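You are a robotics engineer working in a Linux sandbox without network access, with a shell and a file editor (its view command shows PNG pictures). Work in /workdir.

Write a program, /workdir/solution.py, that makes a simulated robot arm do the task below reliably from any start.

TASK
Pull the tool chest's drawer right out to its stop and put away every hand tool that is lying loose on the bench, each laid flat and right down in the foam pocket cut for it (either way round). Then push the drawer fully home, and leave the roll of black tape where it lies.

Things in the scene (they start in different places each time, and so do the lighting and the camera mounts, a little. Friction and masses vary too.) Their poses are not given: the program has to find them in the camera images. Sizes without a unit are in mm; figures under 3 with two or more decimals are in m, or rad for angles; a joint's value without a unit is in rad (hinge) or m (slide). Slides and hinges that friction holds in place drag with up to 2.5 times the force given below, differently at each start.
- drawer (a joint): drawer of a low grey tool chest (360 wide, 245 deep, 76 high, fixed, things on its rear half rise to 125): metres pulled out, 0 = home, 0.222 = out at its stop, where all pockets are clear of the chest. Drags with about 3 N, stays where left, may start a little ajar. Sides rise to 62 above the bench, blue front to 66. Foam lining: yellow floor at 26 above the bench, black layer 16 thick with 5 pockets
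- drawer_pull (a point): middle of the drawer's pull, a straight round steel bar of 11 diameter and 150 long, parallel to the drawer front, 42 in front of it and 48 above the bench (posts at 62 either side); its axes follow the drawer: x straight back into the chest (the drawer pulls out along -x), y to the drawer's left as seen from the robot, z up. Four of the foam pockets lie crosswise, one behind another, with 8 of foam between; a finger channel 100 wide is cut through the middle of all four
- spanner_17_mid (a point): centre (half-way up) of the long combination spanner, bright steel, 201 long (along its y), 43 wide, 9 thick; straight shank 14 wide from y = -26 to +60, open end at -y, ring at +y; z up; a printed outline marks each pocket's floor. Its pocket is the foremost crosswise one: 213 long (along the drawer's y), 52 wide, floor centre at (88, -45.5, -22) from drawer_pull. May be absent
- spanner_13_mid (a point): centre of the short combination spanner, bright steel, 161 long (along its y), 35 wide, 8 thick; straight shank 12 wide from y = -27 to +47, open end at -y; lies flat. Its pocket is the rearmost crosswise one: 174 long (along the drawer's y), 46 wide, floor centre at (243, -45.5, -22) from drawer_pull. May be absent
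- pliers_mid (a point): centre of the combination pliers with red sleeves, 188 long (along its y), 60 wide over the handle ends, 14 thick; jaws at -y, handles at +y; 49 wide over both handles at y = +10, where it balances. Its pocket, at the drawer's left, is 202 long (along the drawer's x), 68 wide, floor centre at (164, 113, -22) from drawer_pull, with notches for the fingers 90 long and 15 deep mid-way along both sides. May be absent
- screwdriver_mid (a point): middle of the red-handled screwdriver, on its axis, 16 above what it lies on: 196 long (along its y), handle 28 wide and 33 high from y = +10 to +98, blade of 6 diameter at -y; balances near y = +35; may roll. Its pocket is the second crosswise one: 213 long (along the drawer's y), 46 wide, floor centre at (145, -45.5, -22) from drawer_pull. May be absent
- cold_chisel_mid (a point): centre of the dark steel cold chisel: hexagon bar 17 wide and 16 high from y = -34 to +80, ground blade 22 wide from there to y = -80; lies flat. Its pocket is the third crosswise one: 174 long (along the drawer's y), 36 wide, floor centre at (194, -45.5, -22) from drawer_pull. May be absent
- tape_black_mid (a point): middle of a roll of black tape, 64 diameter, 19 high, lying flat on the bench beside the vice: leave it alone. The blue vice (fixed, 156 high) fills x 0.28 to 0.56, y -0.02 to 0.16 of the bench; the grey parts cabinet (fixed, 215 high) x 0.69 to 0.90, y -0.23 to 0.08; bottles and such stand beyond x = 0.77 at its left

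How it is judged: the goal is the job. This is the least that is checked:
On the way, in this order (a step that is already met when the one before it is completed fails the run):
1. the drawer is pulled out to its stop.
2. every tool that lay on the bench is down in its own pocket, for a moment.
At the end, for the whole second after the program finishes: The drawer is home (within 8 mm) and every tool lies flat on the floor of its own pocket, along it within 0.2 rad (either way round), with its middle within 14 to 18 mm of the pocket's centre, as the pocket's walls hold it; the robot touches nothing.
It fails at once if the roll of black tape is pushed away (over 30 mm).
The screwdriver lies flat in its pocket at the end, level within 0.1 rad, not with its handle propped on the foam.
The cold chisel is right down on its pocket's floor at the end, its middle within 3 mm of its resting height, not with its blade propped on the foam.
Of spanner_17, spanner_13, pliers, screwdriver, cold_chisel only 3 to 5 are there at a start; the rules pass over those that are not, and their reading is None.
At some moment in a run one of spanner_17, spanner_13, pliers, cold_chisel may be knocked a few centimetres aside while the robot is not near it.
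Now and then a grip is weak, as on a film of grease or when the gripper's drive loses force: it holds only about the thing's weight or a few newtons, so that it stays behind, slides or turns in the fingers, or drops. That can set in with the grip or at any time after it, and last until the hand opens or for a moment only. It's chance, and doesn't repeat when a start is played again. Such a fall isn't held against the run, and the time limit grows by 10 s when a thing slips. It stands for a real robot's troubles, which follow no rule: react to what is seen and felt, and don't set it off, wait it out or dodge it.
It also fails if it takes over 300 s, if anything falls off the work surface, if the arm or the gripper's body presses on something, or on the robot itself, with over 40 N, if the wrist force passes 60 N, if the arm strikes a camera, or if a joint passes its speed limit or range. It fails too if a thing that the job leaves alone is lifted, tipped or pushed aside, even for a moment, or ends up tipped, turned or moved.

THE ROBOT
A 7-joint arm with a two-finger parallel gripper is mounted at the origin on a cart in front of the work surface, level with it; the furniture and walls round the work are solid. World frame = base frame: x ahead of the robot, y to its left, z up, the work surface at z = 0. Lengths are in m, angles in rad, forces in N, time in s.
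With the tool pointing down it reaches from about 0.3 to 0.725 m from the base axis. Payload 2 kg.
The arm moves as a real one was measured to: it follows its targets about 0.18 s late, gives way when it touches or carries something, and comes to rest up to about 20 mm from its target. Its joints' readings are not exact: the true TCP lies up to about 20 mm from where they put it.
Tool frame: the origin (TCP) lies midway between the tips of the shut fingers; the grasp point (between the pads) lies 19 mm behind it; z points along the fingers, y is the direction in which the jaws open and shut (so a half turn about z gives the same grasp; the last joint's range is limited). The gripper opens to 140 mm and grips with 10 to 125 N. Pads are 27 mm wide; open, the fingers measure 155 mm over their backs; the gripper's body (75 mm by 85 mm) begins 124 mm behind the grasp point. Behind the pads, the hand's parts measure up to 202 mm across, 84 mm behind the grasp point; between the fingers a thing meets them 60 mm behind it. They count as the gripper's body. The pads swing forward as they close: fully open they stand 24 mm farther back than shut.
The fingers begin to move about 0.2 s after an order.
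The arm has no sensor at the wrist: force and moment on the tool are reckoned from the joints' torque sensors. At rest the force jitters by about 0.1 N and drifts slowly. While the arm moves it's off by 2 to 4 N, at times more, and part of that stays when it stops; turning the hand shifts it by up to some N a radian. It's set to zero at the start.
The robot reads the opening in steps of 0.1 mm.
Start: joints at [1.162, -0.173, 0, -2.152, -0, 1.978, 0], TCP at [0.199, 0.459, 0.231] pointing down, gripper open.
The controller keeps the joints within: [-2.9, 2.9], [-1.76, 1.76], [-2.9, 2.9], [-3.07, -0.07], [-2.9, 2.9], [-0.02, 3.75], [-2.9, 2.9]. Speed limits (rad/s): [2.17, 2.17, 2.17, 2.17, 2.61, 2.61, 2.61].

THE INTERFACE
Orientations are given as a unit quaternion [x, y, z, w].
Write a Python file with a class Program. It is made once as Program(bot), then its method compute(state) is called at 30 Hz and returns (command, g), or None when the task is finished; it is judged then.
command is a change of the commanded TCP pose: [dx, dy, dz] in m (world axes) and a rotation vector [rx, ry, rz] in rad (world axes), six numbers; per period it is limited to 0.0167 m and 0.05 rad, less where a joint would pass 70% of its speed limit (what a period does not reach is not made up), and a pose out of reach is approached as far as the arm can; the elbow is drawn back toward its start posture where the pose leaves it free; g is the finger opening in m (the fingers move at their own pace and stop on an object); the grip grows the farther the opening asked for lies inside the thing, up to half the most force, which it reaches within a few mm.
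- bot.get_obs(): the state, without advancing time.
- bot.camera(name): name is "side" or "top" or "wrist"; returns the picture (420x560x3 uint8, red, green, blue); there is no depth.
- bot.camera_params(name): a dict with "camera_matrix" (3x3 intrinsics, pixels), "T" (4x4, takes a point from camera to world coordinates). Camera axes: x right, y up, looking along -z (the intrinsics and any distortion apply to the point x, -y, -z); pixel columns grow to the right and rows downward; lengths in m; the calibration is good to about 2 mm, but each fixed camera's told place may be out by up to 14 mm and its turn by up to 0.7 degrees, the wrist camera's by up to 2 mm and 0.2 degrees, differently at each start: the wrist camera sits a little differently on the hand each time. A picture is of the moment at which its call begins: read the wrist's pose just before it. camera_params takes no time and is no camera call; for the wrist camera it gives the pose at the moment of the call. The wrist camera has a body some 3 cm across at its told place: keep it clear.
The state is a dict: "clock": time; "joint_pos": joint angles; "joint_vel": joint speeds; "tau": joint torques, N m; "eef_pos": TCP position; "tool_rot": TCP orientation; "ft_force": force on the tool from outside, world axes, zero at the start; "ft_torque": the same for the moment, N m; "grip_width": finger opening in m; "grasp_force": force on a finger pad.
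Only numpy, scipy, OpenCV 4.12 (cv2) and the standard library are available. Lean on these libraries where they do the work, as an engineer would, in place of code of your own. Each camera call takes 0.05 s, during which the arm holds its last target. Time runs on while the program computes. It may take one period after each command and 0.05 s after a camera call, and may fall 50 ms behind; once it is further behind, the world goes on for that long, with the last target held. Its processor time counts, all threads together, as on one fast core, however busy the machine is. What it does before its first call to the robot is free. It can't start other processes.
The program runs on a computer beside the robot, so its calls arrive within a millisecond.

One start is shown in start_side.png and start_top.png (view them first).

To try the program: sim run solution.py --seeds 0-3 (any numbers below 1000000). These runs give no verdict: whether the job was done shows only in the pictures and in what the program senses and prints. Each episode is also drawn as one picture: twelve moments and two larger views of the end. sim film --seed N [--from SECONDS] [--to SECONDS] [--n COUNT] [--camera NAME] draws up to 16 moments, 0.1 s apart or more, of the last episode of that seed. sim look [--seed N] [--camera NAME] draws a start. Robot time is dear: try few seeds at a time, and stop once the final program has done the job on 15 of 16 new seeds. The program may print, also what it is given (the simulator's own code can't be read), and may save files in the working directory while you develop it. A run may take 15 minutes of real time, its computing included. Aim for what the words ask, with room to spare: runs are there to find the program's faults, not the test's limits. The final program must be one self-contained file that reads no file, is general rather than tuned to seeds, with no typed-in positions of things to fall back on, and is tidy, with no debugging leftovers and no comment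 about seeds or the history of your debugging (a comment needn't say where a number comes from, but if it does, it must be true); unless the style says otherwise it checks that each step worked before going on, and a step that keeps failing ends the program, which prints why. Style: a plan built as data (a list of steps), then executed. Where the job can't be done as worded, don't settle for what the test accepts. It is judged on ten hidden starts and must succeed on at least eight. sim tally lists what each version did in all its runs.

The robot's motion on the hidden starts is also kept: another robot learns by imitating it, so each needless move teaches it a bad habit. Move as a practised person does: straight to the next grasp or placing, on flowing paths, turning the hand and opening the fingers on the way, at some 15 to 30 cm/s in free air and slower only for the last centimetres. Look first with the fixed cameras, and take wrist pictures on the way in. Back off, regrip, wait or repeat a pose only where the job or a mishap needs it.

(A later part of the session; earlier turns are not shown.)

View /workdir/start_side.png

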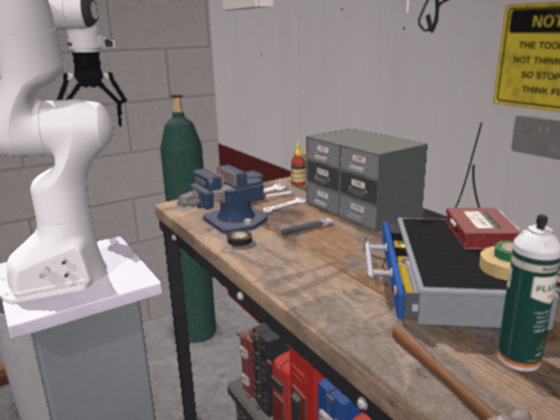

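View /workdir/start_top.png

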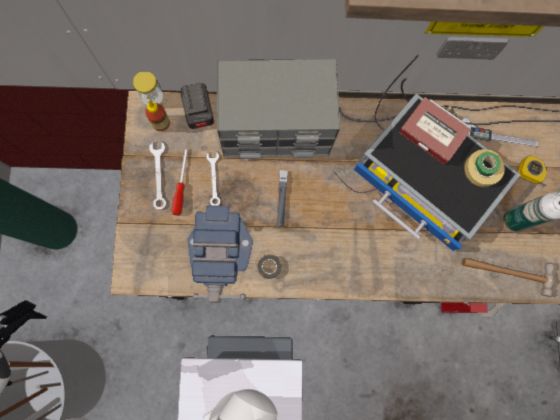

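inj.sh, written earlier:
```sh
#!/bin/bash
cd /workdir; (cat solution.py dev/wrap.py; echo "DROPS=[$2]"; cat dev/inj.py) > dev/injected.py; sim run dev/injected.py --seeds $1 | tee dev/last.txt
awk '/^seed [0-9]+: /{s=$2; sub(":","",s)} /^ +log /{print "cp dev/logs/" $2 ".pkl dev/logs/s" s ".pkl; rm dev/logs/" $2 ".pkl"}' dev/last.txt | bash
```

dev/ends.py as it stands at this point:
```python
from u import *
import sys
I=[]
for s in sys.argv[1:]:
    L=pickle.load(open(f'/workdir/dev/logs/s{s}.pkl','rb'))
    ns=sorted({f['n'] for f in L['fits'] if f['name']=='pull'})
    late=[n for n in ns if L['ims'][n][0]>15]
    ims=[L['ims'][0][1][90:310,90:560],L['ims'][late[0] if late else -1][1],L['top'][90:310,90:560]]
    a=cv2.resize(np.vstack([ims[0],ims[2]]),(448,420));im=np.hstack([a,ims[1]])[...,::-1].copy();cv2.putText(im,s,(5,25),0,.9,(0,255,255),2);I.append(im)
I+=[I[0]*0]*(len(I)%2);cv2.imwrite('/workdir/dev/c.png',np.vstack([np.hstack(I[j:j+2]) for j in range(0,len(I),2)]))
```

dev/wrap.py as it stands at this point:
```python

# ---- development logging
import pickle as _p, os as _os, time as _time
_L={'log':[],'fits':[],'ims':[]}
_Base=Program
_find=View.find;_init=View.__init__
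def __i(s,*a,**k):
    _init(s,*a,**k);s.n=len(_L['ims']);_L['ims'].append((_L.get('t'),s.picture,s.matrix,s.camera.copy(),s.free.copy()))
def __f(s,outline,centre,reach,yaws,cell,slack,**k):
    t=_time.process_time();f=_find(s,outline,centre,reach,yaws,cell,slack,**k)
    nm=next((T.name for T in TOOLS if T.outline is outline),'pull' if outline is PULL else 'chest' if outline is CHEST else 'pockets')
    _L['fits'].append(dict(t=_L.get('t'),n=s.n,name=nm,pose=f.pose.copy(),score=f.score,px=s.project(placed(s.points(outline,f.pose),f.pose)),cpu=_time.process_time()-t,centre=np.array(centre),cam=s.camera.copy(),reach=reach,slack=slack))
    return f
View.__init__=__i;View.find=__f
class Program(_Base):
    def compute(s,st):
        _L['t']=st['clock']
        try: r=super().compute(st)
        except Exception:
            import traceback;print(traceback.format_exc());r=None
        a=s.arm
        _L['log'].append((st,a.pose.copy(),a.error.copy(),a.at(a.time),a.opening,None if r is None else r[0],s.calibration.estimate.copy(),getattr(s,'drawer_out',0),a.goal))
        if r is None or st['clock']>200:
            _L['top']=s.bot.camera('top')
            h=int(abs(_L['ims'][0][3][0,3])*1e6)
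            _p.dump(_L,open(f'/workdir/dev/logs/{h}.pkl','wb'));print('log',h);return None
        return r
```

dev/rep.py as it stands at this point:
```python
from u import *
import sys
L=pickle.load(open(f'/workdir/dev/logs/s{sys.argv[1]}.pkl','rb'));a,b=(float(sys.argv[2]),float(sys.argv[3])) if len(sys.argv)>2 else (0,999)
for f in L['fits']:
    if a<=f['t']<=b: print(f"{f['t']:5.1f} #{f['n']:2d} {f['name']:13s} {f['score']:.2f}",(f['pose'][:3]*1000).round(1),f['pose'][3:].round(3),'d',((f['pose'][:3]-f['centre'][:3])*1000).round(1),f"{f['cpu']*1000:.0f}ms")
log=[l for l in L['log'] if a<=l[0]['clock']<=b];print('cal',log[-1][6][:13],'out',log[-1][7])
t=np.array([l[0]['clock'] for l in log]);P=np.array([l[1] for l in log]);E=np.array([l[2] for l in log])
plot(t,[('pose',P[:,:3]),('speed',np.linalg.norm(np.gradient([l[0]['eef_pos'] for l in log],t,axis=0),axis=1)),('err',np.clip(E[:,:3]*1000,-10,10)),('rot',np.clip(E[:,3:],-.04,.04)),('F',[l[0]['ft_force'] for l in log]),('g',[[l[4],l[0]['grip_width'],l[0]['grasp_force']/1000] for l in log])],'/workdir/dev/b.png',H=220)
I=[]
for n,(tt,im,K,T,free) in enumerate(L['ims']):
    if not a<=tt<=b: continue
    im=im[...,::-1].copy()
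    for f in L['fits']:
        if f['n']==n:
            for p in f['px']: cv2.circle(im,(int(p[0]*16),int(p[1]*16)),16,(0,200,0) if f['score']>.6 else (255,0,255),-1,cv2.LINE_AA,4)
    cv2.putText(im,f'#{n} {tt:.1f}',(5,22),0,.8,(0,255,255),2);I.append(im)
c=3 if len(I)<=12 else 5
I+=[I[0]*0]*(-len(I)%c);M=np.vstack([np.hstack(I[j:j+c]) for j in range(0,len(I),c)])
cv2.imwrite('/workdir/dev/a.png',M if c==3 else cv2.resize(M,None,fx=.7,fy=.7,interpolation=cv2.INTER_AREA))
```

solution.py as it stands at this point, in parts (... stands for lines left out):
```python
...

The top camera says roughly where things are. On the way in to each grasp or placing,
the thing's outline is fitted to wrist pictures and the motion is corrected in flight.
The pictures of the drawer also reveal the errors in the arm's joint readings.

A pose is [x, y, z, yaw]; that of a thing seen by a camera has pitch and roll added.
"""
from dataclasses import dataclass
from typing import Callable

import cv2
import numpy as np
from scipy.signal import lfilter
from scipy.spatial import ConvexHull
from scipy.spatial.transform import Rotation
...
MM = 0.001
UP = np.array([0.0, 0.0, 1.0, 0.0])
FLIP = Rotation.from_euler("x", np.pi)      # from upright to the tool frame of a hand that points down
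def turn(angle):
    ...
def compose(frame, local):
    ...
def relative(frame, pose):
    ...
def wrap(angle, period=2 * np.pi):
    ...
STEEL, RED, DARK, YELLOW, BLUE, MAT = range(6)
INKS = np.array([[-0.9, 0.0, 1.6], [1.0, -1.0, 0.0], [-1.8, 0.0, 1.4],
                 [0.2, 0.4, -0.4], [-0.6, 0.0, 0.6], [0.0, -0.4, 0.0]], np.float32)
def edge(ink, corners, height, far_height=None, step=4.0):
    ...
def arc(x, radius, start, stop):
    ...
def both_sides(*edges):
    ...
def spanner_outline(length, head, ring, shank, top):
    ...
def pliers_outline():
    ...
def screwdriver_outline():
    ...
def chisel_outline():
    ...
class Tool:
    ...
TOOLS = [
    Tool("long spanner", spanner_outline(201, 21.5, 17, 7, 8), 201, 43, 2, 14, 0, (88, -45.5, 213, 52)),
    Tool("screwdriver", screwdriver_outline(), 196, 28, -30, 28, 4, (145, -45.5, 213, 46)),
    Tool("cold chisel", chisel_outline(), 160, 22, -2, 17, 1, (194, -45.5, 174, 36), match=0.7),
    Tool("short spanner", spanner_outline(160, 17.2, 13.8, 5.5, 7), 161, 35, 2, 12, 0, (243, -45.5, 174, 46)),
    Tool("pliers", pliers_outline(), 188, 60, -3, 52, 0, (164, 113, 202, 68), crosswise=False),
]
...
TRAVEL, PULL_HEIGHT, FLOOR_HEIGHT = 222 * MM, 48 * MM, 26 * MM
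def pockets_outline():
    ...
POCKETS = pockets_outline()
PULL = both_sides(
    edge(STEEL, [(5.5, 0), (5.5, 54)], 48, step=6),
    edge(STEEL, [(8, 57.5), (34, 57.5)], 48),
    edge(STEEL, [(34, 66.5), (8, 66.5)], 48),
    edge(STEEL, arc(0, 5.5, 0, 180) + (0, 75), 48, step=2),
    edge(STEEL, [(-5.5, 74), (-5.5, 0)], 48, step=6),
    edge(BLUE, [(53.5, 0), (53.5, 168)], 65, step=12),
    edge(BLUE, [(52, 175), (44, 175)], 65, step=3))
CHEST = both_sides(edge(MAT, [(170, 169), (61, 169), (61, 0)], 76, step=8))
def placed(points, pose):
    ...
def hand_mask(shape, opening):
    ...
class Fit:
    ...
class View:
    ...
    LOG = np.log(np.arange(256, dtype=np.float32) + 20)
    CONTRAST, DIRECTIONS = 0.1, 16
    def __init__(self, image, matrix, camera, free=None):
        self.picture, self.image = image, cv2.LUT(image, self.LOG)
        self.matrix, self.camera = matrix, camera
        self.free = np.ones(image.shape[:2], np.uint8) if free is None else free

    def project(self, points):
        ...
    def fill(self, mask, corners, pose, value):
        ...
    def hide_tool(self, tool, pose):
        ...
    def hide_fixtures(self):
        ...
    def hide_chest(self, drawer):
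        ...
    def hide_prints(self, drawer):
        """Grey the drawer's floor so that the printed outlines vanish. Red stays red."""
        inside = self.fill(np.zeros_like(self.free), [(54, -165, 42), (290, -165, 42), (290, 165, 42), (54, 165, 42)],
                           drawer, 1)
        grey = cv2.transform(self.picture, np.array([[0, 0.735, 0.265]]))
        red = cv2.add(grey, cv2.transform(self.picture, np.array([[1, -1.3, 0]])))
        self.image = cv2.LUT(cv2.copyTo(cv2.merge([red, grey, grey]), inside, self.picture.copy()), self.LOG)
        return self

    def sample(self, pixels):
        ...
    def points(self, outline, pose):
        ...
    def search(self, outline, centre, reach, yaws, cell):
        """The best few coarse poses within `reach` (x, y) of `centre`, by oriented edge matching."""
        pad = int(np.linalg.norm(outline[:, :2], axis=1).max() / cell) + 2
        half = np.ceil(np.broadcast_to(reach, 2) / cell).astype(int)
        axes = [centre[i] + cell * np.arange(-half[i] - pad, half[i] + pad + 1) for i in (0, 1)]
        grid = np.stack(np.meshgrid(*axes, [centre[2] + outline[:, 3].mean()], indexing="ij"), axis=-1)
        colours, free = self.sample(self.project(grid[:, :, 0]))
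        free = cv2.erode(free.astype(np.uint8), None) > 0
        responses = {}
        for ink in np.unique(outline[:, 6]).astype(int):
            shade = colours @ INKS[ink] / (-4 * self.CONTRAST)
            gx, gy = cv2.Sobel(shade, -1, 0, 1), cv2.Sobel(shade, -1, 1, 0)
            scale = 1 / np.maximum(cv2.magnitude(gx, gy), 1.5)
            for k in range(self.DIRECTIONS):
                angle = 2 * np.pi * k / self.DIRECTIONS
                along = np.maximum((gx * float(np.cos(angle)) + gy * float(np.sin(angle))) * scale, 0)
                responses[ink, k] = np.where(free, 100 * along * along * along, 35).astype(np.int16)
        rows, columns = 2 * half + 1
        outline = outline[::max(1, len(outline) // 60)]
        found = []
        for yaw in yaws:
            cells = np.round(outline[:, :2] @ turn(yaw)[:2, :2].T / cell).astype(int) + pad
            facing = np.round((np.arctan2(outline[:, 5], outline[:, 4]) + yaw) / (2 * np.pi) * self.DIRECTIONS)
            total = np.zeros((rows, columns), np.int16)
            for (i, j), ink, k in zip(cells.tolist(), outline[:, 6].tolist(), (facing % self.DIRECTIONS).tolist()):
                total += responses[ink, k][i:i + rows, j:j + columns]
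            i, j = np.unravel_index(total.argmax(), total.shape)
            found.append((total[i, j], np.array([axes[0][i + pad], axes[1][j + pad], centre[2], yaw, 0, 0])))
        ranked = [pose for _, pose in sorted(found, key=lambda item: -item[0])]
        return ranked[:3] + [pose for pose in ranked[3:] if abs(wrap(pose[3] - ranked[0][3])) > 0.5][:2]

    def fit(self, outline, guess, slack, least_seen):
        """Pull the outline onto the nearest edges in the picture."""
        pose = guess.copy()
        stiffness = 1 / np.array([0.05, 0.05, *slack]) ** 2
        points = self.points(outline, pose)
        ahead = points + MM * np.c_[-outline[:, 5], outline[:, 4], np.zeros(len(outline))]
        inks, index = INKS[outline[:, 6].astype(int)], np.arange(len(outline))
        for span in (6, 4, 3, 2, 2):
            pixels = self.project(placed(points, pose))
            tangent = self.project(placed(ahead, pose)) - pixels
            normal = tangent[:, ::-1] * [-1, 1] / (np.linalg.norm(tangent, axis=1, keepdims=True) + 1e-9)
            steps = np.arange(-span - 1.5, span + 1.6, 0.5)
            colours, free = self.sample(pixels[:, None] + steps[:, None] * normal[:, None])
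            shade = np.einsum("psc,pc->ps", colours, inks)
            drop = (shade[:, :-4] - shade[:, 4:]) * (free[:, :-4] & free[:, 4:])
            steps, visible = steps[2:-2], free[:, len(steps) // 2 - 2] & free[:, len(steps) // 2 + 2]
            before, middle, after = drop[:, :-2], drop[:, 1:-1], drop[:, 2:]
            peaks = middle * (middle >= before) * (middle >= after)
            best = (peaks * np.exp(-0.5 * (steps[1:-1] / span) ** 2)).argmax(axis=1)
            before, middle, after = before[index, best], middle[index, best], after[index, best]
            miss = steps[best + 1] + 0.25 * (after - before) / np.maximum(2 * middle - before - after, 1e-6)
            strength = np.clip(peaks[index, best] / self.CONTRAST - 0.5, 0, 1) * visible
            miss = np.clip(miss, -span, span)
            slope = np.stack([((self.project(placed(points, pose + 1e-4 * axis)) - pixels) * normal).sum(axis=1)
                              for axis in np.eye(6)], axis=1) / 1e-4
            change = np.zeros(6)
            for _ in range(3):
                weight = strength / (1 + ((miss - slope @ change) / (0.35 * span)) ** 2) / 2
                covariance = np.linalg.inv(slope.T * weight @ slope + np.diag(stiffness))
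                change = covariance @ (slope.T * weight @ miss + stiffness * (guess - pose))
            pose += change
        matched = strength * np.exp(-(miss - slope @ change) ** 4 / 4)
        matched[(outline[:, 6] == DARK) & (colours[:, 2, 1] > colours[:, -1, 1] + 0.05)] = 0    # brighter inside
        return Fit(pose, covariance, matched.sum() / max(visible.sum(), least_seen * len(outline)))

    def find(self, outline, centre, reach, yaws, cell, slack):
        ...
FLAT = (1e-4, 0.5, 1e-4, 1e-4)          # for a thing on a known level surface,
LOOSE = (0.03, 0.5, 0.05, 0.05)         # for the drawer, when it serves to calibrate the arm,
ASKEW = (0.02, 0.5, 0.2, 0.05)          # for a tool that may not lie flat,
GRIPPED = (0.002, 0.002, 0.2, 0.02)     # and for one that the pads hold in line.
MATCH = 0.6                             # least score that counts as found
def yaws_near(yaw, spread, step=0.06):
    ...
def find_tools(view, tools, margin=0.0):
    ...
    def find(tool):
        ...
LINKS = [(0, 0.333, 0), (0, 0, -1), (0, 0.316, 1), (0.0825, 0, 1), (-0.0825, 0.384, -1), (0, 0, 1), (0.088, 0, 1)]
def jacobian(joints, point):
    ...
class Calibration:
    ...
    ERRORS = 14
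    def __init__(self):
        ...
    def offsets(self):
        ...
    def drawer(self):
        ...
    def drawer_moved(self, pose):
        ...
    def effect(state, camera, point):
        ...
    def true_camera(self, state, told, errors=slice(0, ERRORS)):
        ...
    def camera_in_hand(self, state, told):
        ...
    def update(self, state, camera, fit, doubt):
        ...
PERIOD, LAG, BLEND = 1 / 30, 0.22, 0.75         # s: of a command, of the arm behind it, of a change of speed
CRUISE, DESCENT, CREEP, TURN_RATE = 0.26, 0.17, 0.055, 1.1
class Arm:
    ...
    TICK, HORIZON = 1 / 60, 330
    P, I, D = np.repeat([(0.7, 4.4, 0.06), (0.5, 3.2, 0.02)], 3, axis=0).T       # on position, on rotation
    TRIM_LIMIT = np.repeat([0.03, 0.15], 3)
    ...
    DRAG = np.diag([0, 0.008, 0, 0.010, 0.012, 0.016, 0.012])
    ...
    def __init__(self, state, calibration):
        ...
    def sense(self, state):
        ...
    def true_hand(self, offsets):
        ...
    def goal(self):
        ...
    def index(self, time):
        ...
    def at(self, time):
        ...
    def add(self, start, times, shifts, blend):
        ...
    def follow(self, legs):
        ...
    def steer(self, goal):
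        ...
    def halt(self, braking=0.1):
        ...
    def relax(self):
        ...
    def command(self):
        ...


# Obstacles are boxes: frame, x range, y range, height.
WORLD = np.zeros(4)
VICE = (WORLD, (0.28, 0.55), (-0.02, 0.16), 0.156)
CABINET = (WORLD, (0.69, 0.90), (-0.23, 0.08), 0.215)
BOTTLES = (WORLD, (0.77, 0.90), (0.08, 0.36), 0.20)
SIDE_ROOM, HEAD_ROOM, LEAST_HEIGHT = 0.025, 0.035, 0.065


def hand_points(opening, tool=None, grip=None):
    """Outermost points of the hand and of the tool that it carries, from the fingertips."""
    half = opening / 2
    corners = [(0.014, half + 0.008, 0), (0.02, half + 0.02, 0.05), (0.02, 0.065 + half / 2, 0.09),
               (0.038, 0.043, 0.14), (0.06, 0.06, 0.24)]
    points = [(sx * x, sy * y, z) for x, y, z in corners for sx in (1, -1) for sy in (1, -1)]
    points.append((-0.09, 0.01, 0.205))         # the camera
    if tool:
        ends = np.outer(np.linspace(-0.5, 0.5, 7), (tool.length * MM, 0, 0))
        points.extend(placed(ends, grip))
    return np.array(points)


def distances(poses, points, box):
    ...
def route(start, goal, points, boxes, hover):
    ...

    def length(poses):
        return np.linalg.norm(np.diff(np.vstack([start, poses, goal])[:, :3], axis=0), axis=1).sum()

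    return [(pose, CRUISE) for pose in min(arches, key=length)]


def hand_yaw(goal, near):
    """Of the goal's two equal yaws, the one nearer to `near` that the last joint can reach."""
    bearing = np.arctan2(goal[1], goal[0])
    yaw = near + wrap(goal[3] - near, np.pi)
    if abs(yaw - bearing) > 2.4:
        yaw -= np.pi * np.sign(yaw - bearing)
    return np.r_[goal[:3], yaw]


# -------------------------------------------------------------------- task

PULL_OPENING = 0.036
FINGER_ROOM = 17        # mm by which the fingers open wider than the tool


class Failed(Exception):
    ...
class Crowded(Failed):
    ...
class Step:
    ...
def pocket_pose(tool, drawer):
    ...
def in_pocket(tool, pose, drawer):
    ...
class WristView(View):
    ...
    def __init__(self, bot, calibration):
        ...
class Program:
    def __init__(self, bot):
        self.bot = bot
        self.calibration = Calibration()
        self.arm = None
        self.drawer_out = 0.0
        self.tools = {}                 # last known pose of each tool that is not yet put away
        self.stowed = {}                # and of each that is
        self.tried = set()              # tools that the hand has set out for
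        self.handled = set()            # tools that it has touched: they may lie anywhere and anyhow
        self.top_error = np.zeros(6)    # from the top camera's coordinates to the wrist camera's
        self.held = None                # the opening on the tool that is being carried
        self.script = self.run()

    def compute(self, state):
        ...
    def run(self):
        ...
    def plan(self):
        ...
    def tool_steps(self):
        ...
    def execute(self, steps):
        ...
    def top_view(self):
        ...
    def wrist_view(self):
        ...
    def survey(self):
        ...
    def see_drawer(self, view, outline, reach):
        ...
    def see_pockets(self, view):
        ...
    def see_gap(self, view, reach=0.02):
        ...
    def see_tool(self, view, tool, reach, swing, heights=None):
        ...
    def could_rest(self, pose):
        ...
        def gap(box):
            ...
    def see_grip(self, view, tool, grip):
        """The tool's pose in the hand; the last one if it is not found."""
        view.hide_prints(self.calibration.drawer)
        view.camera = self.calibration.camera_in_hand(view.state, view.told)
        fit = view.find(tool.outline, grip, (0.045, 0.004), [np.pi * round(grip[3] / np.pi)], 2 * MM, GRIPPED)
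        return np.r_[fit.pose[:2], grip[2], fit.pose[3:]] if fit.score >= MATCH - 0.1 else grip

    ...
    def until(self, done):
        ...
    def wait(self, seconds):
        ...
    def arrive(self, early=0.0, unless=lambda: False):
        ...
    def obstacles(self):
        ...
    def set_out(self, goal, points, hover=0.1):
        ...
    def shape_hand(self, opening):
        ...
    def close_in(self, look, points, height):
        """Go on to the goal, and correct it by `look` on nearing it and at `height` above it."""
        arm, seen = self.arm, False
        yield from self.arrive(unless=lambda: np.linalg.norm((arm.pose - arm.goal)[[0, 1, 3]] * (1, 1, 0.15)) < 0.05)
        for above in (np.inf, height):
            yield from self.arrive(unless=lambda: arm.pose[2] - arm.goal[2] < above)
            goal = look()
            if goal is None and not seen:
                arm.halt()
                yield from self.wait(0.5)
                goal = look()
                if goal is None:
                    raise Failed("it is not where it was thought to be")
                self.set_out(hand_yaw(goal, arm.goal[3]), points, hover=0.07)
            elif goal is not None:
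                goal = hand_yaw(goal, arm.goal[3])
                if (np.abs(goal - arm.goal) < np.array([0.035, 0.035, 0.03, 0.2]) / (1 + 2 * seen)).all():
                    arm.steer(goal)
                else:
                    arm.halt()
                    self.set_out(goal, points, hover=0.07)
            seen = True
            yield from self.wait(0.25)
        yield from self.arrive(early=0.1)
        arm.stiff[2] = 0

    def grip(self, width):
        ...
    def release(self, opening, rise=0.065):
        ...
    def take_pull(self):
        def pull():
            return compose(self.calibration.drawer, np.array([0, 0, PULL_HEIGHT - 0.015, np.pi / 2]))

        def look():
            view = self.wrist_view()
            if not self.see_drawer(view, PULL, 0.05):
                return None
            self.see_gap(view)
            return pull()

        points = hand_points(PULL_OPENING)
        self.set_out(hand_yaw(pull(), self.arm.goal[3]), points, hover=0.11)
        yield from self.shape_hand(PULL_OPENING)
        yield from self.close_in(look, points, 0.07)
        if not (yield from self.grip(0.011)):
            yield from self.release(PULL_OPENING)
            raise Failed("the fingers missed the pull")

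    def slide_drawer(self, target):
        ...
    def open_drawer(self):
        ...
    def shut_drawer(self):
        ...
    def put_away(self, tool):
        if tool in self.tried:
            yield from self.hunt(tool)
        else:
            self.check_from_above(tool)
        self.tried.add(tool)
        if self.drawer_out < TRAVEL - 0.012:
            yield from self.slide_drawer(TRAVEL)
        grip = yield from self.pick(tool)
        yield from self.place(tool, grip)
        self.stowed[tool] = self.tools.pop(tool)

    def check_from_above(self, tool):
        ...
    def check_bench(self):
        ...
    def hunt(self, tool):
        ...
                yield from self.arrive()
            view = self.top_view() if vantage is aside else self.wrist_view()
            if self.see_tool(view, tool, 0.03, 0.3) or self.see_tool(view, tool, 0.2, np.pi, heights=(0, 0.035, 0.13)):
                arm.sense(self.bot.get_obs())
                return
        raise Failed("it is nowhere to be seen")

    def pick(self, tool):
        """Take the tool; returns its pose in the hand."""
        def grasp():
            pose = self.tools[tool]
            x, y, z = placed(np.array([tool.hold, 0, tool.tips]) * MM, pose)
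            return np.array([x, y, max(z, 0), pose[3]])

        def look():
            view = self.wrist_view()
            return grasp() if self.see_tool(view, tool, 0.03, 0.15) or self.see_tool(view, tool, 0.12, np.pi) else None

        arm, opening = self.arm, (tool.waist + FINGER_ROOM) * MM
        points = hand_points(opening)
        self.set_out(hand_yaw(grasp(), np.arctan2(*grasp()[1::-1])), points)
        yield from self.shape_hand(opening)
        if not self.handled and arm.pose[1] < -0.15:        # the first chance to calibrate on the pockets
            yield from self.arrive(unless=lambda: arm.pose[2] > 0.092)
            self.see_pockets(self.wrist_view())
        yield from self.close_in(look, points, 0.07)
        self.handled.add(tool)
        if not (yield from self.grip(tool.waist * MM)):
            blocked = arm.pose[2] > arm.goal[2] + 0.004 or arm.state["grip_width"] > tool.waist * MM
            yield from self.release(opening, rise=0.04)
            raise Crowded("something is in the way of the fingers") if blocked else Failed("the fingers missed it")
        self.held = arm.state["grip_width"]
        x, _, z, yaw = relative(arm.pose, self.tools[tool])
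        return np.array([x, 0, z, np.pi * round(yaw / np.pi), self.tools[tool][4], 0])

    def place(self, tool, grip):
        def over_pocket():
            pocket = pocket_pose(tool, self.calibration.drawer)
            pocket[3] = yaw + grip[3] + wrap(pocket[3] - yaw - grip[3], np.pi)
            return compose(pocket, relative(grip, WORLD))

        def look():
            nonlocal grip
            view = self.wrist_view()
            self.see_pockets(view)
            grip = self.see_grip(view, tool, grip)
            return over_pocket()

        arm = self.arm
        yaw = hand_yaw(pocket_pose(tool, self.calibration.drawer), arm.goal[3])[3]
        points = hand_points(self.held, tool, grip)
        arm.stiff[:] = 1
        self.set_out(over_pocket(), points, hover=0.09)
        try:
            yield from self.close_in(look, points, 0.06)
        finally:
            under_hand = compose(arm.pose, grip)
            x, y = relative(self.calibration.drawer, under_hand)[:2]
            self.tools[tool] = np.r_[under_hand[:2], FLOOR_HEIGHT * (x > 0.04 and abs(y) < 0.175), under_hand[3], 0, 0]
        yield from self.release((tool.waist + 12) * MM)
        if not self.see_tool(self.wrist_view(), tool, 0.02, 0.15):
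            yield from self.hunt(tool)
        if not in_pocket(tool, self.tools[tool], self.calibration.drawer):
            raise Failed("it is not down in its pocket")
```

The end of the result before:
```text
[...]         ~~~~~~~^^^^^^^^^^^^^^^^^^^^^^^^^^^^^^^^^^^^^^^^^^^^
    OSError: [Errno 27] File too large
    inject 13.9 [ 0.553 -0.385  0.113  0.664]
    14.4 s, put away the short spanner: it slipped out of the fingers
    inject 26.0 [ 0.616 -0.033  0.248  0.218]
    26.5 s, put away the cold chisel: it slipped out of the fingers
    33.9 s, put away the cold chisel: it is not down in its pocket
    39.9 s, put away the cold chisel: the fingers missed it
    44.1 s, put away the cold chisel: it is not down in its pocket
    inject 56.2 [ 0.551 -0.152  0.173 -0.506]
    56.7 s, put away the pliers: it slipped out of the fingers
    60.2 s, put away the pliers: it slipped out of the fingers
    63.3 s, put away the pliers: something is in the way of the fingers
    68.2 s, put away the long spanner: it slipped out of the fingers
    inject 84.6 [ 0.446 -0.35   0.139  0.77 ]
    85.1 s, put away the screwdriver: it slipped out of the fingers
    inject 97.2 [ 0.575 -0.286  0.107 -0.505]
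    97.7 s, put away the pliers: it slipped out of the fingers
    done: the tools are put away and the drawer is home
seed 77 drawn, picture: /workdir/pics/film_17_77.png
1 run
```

```bash
cd /workdir/dev; rm -f logs/[0-9]*.pkl; sed -i "s|            _p.dump(_L,|            _L['ims']=[(t,cv2.imencode('.jpg',im,[1,97,cv2.IMWRITE_JPEG_SAMPLING_FACTOR,0x111111])[1],K,T,cv2.imencode('.png',fr)[1]) for t,im,K,T,fr in _L['ims']]\n            _p.dump(_L,|" wrap.py; cat >> u.py <<'E'
def loadlog(s):
    L=pickle.load(open(f'/workdir/dev/logs/s{s}.pkl','rb'))
    if L['ims'][0][1].ndim<3: L['ims']=[(t,cv2.imdecode(im,1),K,T,cv2.imdecode(fr,0)) for t,im,K,T,fr in L['ims']]
    return L
E
sed -i "s|L=pickle.load(open(f'/workdir/dev/logs/s{sys.argv\[1\]}.pkl','rb'))|L=loadlog(sys.argv[1])|" rep.py; sed -i "s|L=pickle.load(open(f'/workdir/dev/logs/s{s}.pkl','rb'))|L=loadlog(s)|" ends.py; cd ..; sim film --seed 77 --from 26 --to 50 --n 16 --camera wrist; sim film --seed 77 --from 56 --to 107 --n 16 --camera wrist
```

```text
picture: /workdir/pics/part_0_77.png
picture: /workdir/pics/part_1_77.png
```

View /workdir/pics/part_0_77.png

View /workdir/pics/part_1_77.png

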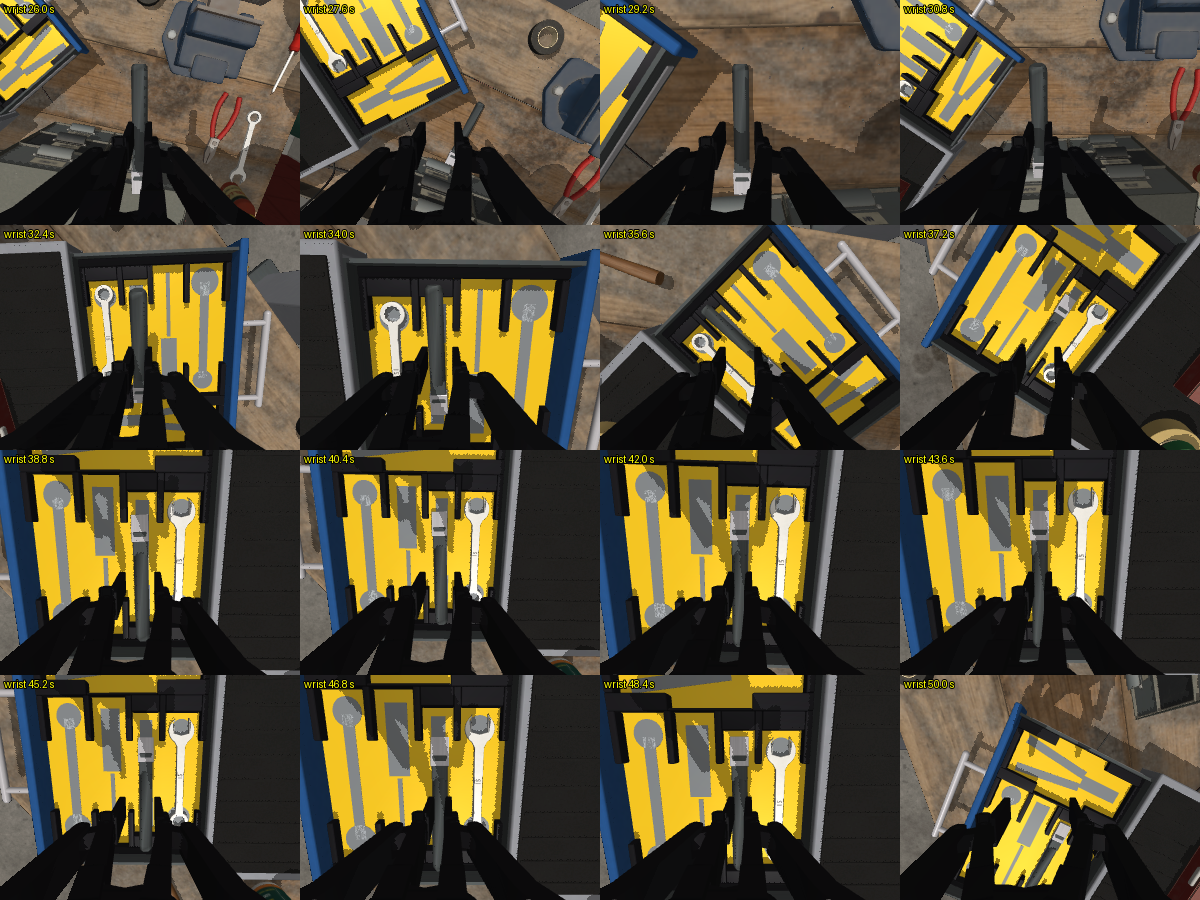

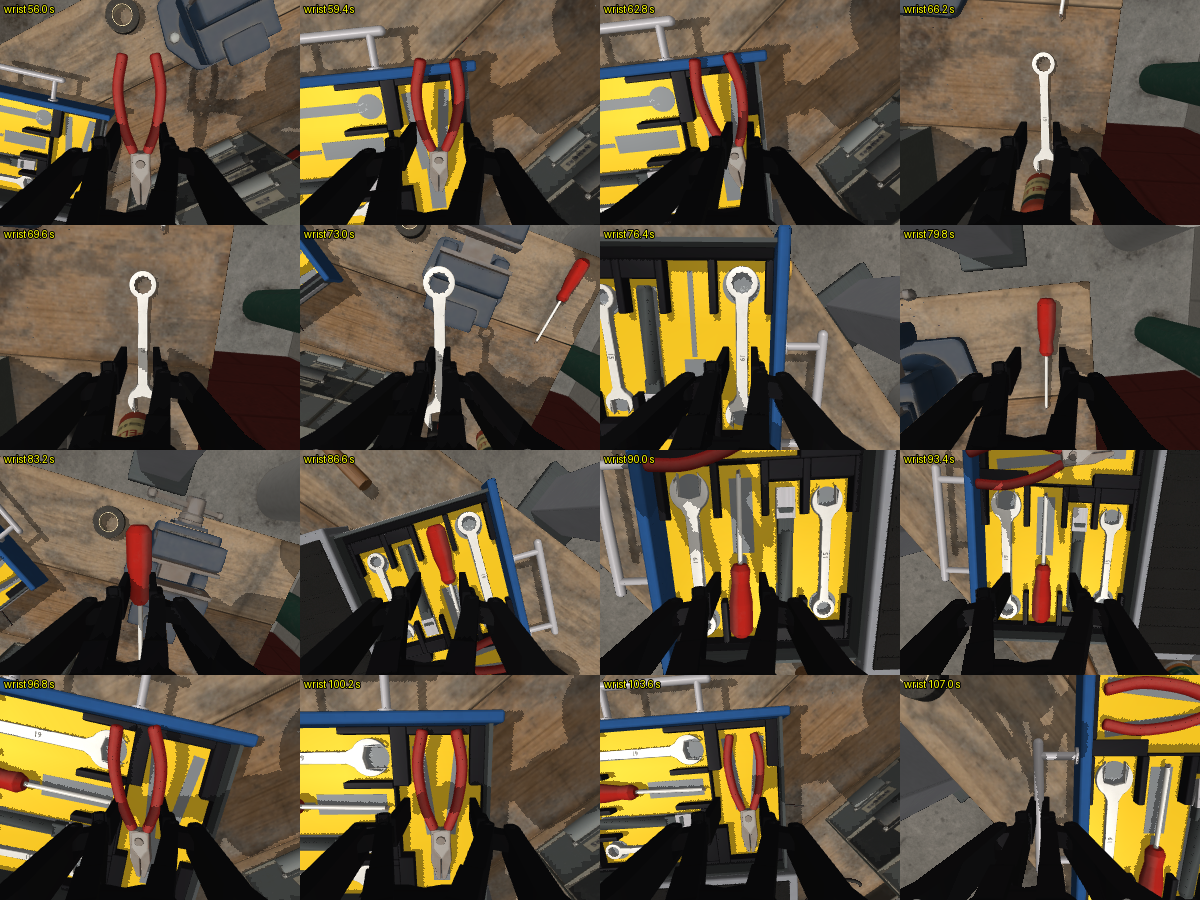

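```bash
cd /workdir; python3 - <<'E'
s=open('solution.py').read()
def rep(a,b):
    global s
    assert s.count(a)==1,(a,s.count(a)); s=s.replace(a,b)
rep('''        self.matrix, self.camera = matrix, camera
''','''        self.matrix, self.camera = matrix, camera
        self.on_foam = False            # if so, dark steel may be lighter or darker than what it lies on
''')
rep('''self.picture.copy()), self.LOG)
        return self
''','''self.picture.copy()), self.LOG)
        self.on_foam = True
''')
rep('''                along = np.maximum((gx * float(np.cos(angle)) + gy * float(np.sin(angle))) * scale, 0)
''','''                along = (gx * float(np.cos(angle)) + gy * float(np.sin(angle))) * scale
                along = np.abs(along) if ink == DARK and self.on_foam else np.maximum(along, 0)
''')
rep('''        inks, index = INKS[outline[:, 6].astype(int)], np.arange(len(outline))
''','''        inks, dark, index = INKS[outline[:, 6].astype(int)], outline[:, 6] == DARK, np.arange(len(outline))
''')
rep('''            steps, visible = steps[2:-2]''','''            if self.on_foam:
                drop[dark] = np.abs(drop[dark])
            steps, visible = steps[2:-2]''')
rep('''        matched[(outline[:, 6] == DARK) & (colours[:, 2, 1] > colours[:, -1, 1] + 0.05)] = 0    # brighter inside
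''','''        if not self.on_foam:
            matched[dark & (colours[:, 2, 1] > colours[:, -1, 1] + 0.05)] = 0       # brighter inside than outside
''')
rep('''        fit = view.find(tool.outline, grip, (0.045, 0.004), [np.pi * round(grip[3] / np.pi)], 2 * MM, GRIPPED)
''','''        stayed = view.fit(tool.outline, grip, GRIPPED, 0.3)
        slid = view.find(tool.outline, grip, (0.045, 0.004), [np.pi * round(grip[3] / np.pi)], 2 * MM, GRIPPED)
        fit = slid if slid.score > max(stayed.score + 0.08, tool.match) else stayed
''')
a=s.index("def hand_yaw(");b=s.index("# -------------------------------------------------------------------- task")
s=s[:a]+'''def nearest_turn(goal, yaw):
    """The goal, turned by half turns to be as near to `yaw` as it can."""
    return np.r_[goal[:3], yaw + wrap(goal[3] - yaw, np.pi)]


def best_turn(goal, yaw, points):
    """Like nearest_turn, but within the last joint's range and with the camera clear of the cabinet."""
    def cost(pose):
        beyond_range = abs(pose[3] - np.arctan2(goal[1], goal[0])) > 2.5
        camera = points[points[:, 0] == CAMERA_POINT[0]]
        cramped = distances(pose[None], camera, CABINET).min() < SIDE_ROOM and pose[2] < 0.04
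        return beyond_range, cramped, abs(pose[3] - yaw)

    return min((nearest_turn(goal, yaw) + (0, 0, 0, half * np.pi) for half in (-1, 0, 1)), key=cost)


'''+s[b:]
rep('''        camera = points[points[:, 0] == CAMERA_POINT[0]]
        cramped = distances(pose[None], camera, CABINET).min() < SIDE_ROOM and pose[2] < 0.04
''','''        cramped = distances(pose[None], np.array([CAMERA_POINT]), CABINET).item() < SIDE_ROOM
''')
rep("def best_turn(goal, yaw, points):","def best_turn(goal, yaw):")
rep("    points.append((-0.09, 0.01, 0.205))         # the camera\n","    points.append(CAMERA_POINT)\n")
rep("SIDE_ROOM, HEAD_ROOM, LEAST_HEIGHT = 0.025, 0.035, 0.065\n","SIDE_ROOM, HEAD_ROOM, LEAST_HEIGHT = 0.025, 0.035, 0.065\nCAMERA_POINT = (-0.09, 0.01, 0.205)\n")
rep("self.set_out(hand_yaw(goal, arm.goal[3]), points, hover=0.07)","self.set_out(best_turn(goal, arm.goal[3]), points, hover=0.07)")
rep("goal = hand_yaw(goal, arm.goal[3])\n","goal = nearest_turn(goal, arm.goal[3])\n")
rep("                    self.set_out(goal, points, hover=0.07)","                    self.set_out(best_turn(goal, arm.goal[3]), points, hover=0.07)")
rep("hand_yaw(pull(), self.arm.goal[3])","best_turn(pull(), self.arm.goal[3])")
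rep("yaw = hand_yaw(pocket_pose(tool, self.calibration.drawer), arm.goal[3])[3]","yaw = best_turn(pocket_pose(tool, self.calibration.drawer), arm.goal[3])[3]")
rep('''            pocket = pocket_pose(tool, self.calibration.drawer)
            pocket[3] = yaw + grip[3] + wrap(pocket[3] - yaw - grip[3], np.pi)
''','''            pocket = nearest_turn(pocket_pose(tool, self.calibration.drawer), yaw + grip[3])
''')
rep('''        yield from self.arrive(early=0.1)
        arm.stiff[2] = 0
''','''        yield from self.arrive(early=0.1, unless=touched_down)
        if touched_down():
            arm.relax()
        arm.stiff[2] = 0
''')
rep('''        arm, seen = self.arm, False
''','''        def touched_down():
            return arm.pose[2] - arm.goal[2] < 0.02 and arm.error[2] < -0.004 and arm.state["ft_force"][2] > 7

        arm, seen = self.arm, False
''')
a=s.index("    def pick(self");b=s.index("    def place(self")
s=s[:a]+'''    def level_under(self, pose):
        """The height of the drawer's floor or of the bench, whichever is under the pose."""
        x, y = relative(self.calibration.drawer, pose)[:2]
        return FLOOR_HEIGHT if x > 0.04 and abs(y) < 0.175 else 0.0

    def pick(self, tool):
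        """Take the tool; returns its pose in the hand."""
        def grasp():
            pose = self.tools[tool]
            x, y, z = placed(np.array([hold, 0, tool.tips]) * MM, pose)
            # The height of a tool that lies askew is in doubt, so the fingers feel for what is under it.
            return np.array([x, y, max(z - 0.012, self.level_under(pose) + tool.tips * MM), pose[3]])

        def look():
            view = self.wrist_view()
            return grasp() if self.see_tool(view, tool, 0.03, 0.15) or self.see_tool(view, tool, 0.12, np.pi) else None

        arm, opening, touched = self.arm, (tool.waist + FINGER_ROOM) * MM, tool in self.handled
        hold = tool.hold + (0, 0, -15, 12)[self.tries[tool] % 4]      # another spot after repeated failures
        self.tries[tool] += 1
        points = hand_points(opening)
        self.set_out(best_turn(grasp(), arm.goal[3] if touched else np.arctan2(*grasp()[1::-1])), points)
        yield from self.shape_hand(opening)
        if not self.handled and arm.pose[1] < -0.15:        # the first chance to calibrate on the pockets
            yield from self.arrive(unless=lambda: arm.pose[2] > 0.092)
            self.see_pockets(self.wrist_view())
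        yield from self.close_in(look, points, 0.07)
        self.handled.add(tool)
        if not (yield from self.grip(tool.waist * MM)):
            blocked = arm.pose[2] > grasp()[2] + 0.004 or arm.state["grip_width"] > tool.waist * MM
            yield from self.release(opening, rise=0.04)
            if blocked and not self.level_under(arm.pose):
                raise Crowded("something is in the way of the fingers")
            raise Failed("the fingers missed it")
        self.held = arm.state["grip_width"]
        x, _, z, yaw = relative(arm.pose, self.tools[tool])
        return np.array([x, 0, min(z, 0.004), np.pi * round(yaw / np.pi), self.tools[tool][4], 0])

'''+s[b:]
rep('''            x, y = relative(self.calibration.drawer, under_hand)[:2]
            self.tools[tool] = np.r_[under_hand[:2], FLOOR_HEIGHT * (x > 0.04 and abs(y) < 0.175), under_hand[3], 0, 0]
''','''            self.tools[tool] = np.r_[under_hand[:2], self.level_under(under_hand), under_hand[3], 0, 0]
''')
rep("        if tool in self.tried:\n","        if self.tries[tool]:\n")
rep("        self.tried.add(tool)\n","")
rep("self.tried = set()              # tools that the hand has set out for","self.tries = Counter()          # how often the hand has set out for each tool")
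rep("from dataclasses","from collections import Counter\nfrom dataclasses")
open('solution.py','w').write(s)
E
dev/inj.sh 11 "-1.06,0.10,0.20,-0.05,0.16"; cd dev; python3 ends.py 11;  python3 rep.py 11 12 400 | cut -c1-120
```

```text
seed 11: ran (92.53 s, 1.62 s of it while the program computed)
  peaks (forces smoothed over 0.04 s; joint_speed as a share of its limit): {'wrist_N': 43.84, 'joint_speed': 0.55}
  printed:
    inject 13.6 [ 0.569 -0.26   0.114 -0.55 ]
    14.2 s, put away the pliers: it slipped out of the fingers
    18.1 s, put away the pliers: it is not down in its pocket
    inject 28.0 [ 0.609  0.098  0.237 -0.134]
    28.5 s, put away the screwdriver: it slipped out of the fingers
    inject 42.4 [0.629 0.175 0.104 0.033]
    42.9 s, put away the short spanner: it slipped out of the fingers
    inject 59.2 [ 0.504 -0.052  0.19   0.349]
    59.7 s, put away the long spanner: it slipped out of the fingers
    inject 72.1 [0.436 0.153 0.193 0.053]
    72.6 s, put away the cold chisel: it slipped out of the fingers
    77.6 s, put away the cold chisel: the hand ran into something
    80.0 s, put away the cold chisel: the hand ran into something
    82.4 s, put away the cold chisel: the hand ran into something
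    87.1 s, put away the cold chisel: the hand ran into something
    91.0 s, put away the cold chisel: the hand ran into something
    stopped: could not put away the cold chisel: the hand ran into something
    log 266138
seed 11 drawn, picture: /workdir/pics/film_18_11.png
1 run
 13.6 # 8 pockets       0.64 [ 390.6 -299.4   -3.3] [-0.672 -0.041 -0.008] d [ 1.6 -7.6 -3.3] 26ms
 13.6 # 8 pliers        0.93 [ 2.1  0.1 -4. ] [ 0.002  0.023 -0.009] d [ 0.9  0.1 -3. ] 8ms
 13.9 # 9 pockets       0.98 [ 390.7 -290.6   -3.1] [-0.707 -0.005 -0.014] d [ 0.8  0.1 -3.1] 18ms
 13.9 # 9 pliers        0.19 [-17.8   3.5  -1.1] [-0.     0.022  0.001] d [-19.8   3.4  -0.1] 8ms
 14.6 #10 pliers        0.90 [ 586.2 -310.1   23. ] [-0.702  0.004  0.006] d [-3.4 -2.1 -3. ] 16ms
 14.6 #11 pliers        0.90 [ 586.  -310.2   23.2] [-0.7   -0.011 -0.006] d [-0.2 -0.1  0.2] 20ms
 14.9 #12 pliers        0.88 [ 586.4 -309.9   23.1] [-0.7   -0.005 -0.003] d [ 0.4  0.3 -0.1] 12ms
 16.2 #13 pockets       0.94 [ 392.3 -288.6   -5.2] [-0.701 -0.02   0.014] d [ 1.8 -0.1 -5.2] 18ms
 16.2 #13 pliers        0.93 [ 6.2  0.1 -1.5] [-0.    -0.005 -0.002] d [1.7 0.1 0.5] 4ms
 16.5 #14 pockets       0.96 [ 392.1 -287.9   -4.8] [-0.699 -0.021  0.015] d [ 1.  -0.6 -4.8] 17ms
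 16.5 #14 pliers        0.93 [ 6.2  0.1 -1.6] [-0.    -0.004 -0.002] d [-0.  -0.   0.5] 4ms
 18.0 #15 pliers        0.86 [ 580.5 -298.5   30.9] [-0.702  0.085 -0.001] d [-7.   6.6  4.9] 16ms
 18.4 #16 pliers        0.88 [ 580.3 -298.4   32.9] [-0.702  0.085  0.006] d [-0.2  0.1  1.9] 16ms
 18.4 #17 pliers        0.86 [ 580.2 -298.4   33. ] [-0.702  0.084  0.003] d [-0.1  0.   0.1] 16ms
 18.8 #18 pliers        0.86 [ 579.8 -298.4   31.9] [-0.702  0.087 -0.004] d [-0.4 -0.  -1.1] 12ms
 20.5 #19 pockets       0.73 [ 390.6 -287.7   -2. ] [-0.698 -0.021 -0.007] d [-0.3 -0.9 -2. ] 17ms
 20.5 #19 pliers        0.88 [19.4  0.1 -4.6] [0.001 0.093 0.   ] d [ 0.9  0.1 -0.6] 8ms
 20.8 #20 pockets       0.73 [ 391.  -287.6   -3. ] [-0.695 -0.028 -0.001] d [ 0.5 -1.  -3. ] 20ms
 20.8 #20 pliers        0.88 [19.4  0.1 -4.6] [0.001 0.091 0.   ] d [ 0.   0.  -0.5] 8ms
 22.8 #21 pliers        0.89 [ 590.8 -306.6   23.6] [-0.701  0.006 -0.003] d [ 0.5 -0.3 -2.4] 16ms
 22.8 #22 screwdriver   0.98 [642.7 103.2  -0. ] [-0.152  0.    -0.   ] d [ 0.2  0.3 -0. ] 36ms
 25.0 #23 screwdriver   0.73 [642.3 103.   -0. ] [-0.202 -0.    -0.   ] d [-0.4 -0.2 -0. ] 13ms
 25.3 #24 screwdriver   0.94 [642.5 104.7  -0. ] [-0.162  0.     0.   ] d [ 0.2  1.7 -0. ] 13ms
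 28.9 #25 screwdriver   1.00 [614.2  30.7  -0.5] [ 0.431 -0.023  0.001] d [ 4.4 36.6 -0.5] 22ms
 29.8 #26 screwdriver   0.99 [616.6  34.9 -12.1] [ 0.435 -0.071 -0.003] d [  2.4   4.2 -11.6] 15ms
 30.7 #27 screwdriver   0.99 [613.9  32.3  -3.4] [0.44  0.037 0.003] d [-2.8 -2.6  8.7] 12ms
 35.2 #28 pockets       0.91 [ 388.3 -290.7   -6.6] [-0.694 -0.015  0.004] d [-2.1 -4.2 -6.6] 23ms
 35.2 #28 screwdriver   0.97 [32.2 -0.4 -8.1] [-0.     0.022 -0.   ] d [ 2.4 -0.4  0.5] 8ms
 35.5 #29 pockets       0.98 [ 393.4 -285.    -1.6] [-0.703 -0.004  0.014] d [ 3.6  2.4 -1.6] 20ms
 35.5 #29 screwdriver   0.96 [31.4 -0.2 -8.2] [ 0.     0.046 -0.   ] d [-0.9  0.2  0.3] 8ms
 36.8 #30 screwdriver   0.99 [ 475.3 -414.6   25. ] [ 0.871 -0.014  0.002] d [ 1.6  0.8 -1. ] 15ms
 36.8 #31 short spanner 0.98 [622.5 173.5   0. ] [ 0.046 -0.     0.   ] d [ 0. -0.  0.] 32ms
 39.9 #32 short spanner 0.71 [623.9 173.4   0. ] [0.05 0.   0.  ] d [ 1.4 -0.1  0. ] 15ms
 40.3 #33 short spanner 0.95 [624.3 173.   -0. ] [0.033 0.    0.   ] d [ 0.3 -0.4 -0. ] 14ms
 43.2 #34 short spanner 1.00 [614.1 168.9   2.5] [ 0.055 -0.005  0.003] d [ 0.  15.5  2.5] 16ms
 44.1 #35 short spanner 0.82 [613.4 169.5  13.3] [0.069 0.012 0.01 ] d [-0.7  0.6 10.8] 16ms
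 44.5 #36 short spanner 0.97 [614.8 170.4  -0.2] [0.06  0.017 0.012] d [  1.4   0.9 -13.4] 16ms
 49.4 #37 pockets       0.62 [ 392.1 -289.6    9.2] [-0.696  0.016  0.05 ] d [ 0.5 -1.5  9.2] 18ms
 49.4 #37 short spanner 0.55 [-2.1 -0.8 -1.3] [-0.     0.051  0.   ] d [ 1.4 -0.8  0.2] 4ms
 49.8 #38 pockets       0.95 [ 392.8 -289.     2.3] [-0.707  0.02  -0.006] d [0.  2.9 2.3] 18ms
 49.8 #38 short spanner 0.66 [-1.2 -0.5 -1.6] [-0.    -0.063  0.001] d [ 0.9  0.3 -0.1] 8ms
 51.0 #39 short spanner 0.87 [ 548.1 -481.9   22.4] [ 0.877 -0.002  0.002] d [-2.5 -0.4 -3.6] 16ms
 51.0 #40 long spanner  0.97 [643.6 245.7  -0. ] [-0.115  0.     0.   ] d [ 0. -0. -0.] 28ms
 54.4 #41 long spanner  0.59 [650.4 242.7   0. ] [-0.104  0.     0.   ] d [ 6.8 -2.9  0. ] 14ms
 54.4 #41 long spanner  0.59 [650.4 242.7   0. ] [-0.104  0.     0.   ] d [ 6.8 -2.9  0. ] 59ms
 55.0 #42 long spanner  0.82 [650.2 243.   -0. ] [-0.13  0.    0.  ] d [ 6.6 -2.7 -0. ] 14ms
 55.3 #43 long spanner  0.80 [650.2 243.1  -0. ] [-0.129  0.     0.   ] d [-0.   0.1 -0. ] 16ms
 60.1 #44 long spanner  0.97 [ 474.2 -147.5    2.9] [ 0.514 -0.     0.004] d [4.9 9.1 2.9] 16ms
 60.9 #45 long spanner  0.80 [ 473.2 -146.4    3. ] [0.526 0.006 0.003] d [-1.1  1.1  0.1] 16ms
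 61.3 #46 long spanner  0.92 [ 473.2 -145.4   -2.4] [0.521 0.047 0.005] d [ 0.1  1.  -5.4] 15ms
 64.1 #47 pockets       0.63 [ 390.  -295.    -5.3] [-0.696 -0.013 -0.002] d [-2.6 -4.5 -5.3] 20ms
 64.1 #47 long spanner  0.64 [-2.2 -0.8 -3. ] [-0.    -0.012  0.002] d [ 0.5 -0.8  0.1] 8ms
 64.4 #48 pockets       0.96 [ 389.9 -293.8   -3.2] [-0.696 -0.011  0.006] d [ 0.2  1.1 -3.2] 25ms
 64.4 #48 long spanner  0.64 [-2.1 -0.4 -3. ] [-0.     0.01   0.001] d [0.1 0.2 0. ] 8ms
 65.7 #49 long spanner  0.79 [ 427.5 -384.5   22.3] [0.876 0.029 0.001] d [-0.4  0.2 -3.7] 16ms
 65.7 #50 cold chisel   0.98 [418.9 268.5   0. ] [-0.09 -0.   -0.  ] d [-0.1 -0.   0. ] 36ms
 68.9 #51 cold chisel   0.94 [423.6 267.6  -0. ] [-0.11 -0.   -0.  ] d [ 4.8 -1.  -0. ] 12ms
 69.3 #52 cold chisel   0.98 [423.7 267.   -0. ] [-0.105 -0.     0.   ] d [ 0.1 -0.6  0. ] 15ms
 73.0 #53 cold chisel   0.59 [461.4  26.3   2.4] [-0.063  0.007  0.001] d [ 9.4 -4.5  2.4] 16ms
 73.0 #53 cold chisel   0.71 [462.8 118.3  -6.2] [1.554 0.058 0.001] d [10.8 87.4 -6.2] 88ms
 73.0 #53 cold chisel   0.67 [459.4 119.6   9.3] [ 1.586 -0.072  0.017] d [  7.4  88.8 -25.7] 80ms
 73.0 #53 cold chisel   0.64 [ 483.9 -148.1  149.8] [ 0.839  0.066 -0.016] d [  31.9 -179.    19.8] 88ms
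 74.7 #54 cold chisel   0.57 [450.8  88.8  -6.2] [1.547 0.001 0.   ] d [-12.  -29.5   0. ] 12ms
 74.7 #54 cold chisel   0.55 [505.2  87.  -11.4] [ 1.539  0.068 -0.001] d [ 42.5 -31.3  -5.3] 64ms
 75.3 #55 cold chisel   0.42 [434.7 108.3  -6.2] [ 1.554 -0.    -0.   ] d [-28.1 -10.    0. ] 12ms
 75.3 #55 cold chisel   0.72 [363.5  89.8  -8.2] [-1.601  0.093 -0.012] d [-99.2 -28.5  -2. ] 56ms
 78.0 #56 cold chisel   0.74 [353.5  91.9  -5.5] [-1.609 -0.213  0.007] d [-10.    2.1   2.6] 15ms
 78.0 #57 cold chisel   0.74 [353.4  91.3  -1.9] [-1.612 -0.237  0.005] d [-0.1 -0.6  3.6] 13ms
 80.4 #58 cold chisel   0.74 [353.1  61.3  42.3] [-1.577  0.121  0.003] d [ -0.3 -30.   44.2] 16ms
 81.0 #59 cold chisel   0.73 [353.3  62.5  46.4] [-1.579  0.05   0.002] d [0.2 1.1 4.1] 12ms
 82.8 #60 cold chisel   0.66 [354.   67.9  58.2] [-1.589 -0.032 -0.001] d [ 0.6  5.5 11.8] 20ms
 82.8 #60 cold chisel   0.78 [466.9 102.6  33.7] [-4.749  0.053 -0.027] d [113.5  40.1  33.7] 118ms
 82.8 #60 cold chisel   0.77 [463.2  92.4  42.5] [-4.716 -0.028 -0.007] d [109.8  29.9   7.5] 95ms
 82.8 #60 cold chisel   0.66 [310.7 -40.9 155.5] [-1.587  0.051 -0.003] d [ -42.7 -103.4   25.5] 92ms
 84.2 #61 cold chisel   0.58 [484.7 100.5  33.7] [-4.729  0.007  0.   ] d [17.8 -2.1 -0. ] 15ms
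 84.2 #61 cold chisel   0.58 [503.1  92.7  33.1] [-4.718 -0.024  0.001] d [36.2 -9.9 -0.6] 60ms
 84.8 #62 cold chisel   0.53 [464.8  84.   28. ] [-4.718  0.041 -0.003] d [ -2.1 -18.6  -5.7] 16ms
 84.8 #62 cold chisel   0.75 [370.5 133.6  32.4] [-4.724  0.007 -0.001] d [-96.4  31.1  -1.3] 63ms
 87.5 #63 cold chisel   0.69 [350.  114.1   3.6] [-4.727 -0.081 -0.001] d [-20.4 -19.6 -28.8] 16ms
 87.5 #63 cold chisel   0.73 [462.1  75.4  40.2] [-4.84   0.359 -0.042] d [ 91.6 -58.2  40.2] 96ms
 87.5 #63 cold chisel   0.65 [349.9 104.7   4.5] [-4.727 -0.089 -0.   ] d [-20.6 -29.  -30.5] 90ms
 87.5 #63 cold chisel   0.69 [439.9  47.7 105.4] [-7.882 -0.049 -0.015] d [ 69.4 -86.  -24.6] 92ms
 88.8 #64 cold chisel   0.55 [487.4  95.   40.2] [-4.722 -0.008  0.   ] d [25.4 19.6  0. ] 16ms
 88.8 #64 cold chisel   0.79 [489.2  91.3 103.3] [-4.747  0.08  -0.033] d [27.2 15.9 63.1] 64ms
 89.1 #65 cold chisel   0.49 [485.2  89.8  84.2] [-4.733  0.18  -0.004] d [ -4.   -1.5 -19.1] 16ms
 89.1 #65 cold chisel   0.64 [377.8  99.1  30.2] [-4.73   0.026 -0.008] d [-111.4    7.8  -73.1] 63ms
cal [ 0.0002  0.006  -0.0022 -0.006   0.0188 -0.0092 -0.0111  0.0024  0.0012  0.0004 -0.0005  0.0003  0.0003] out 0.222
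```

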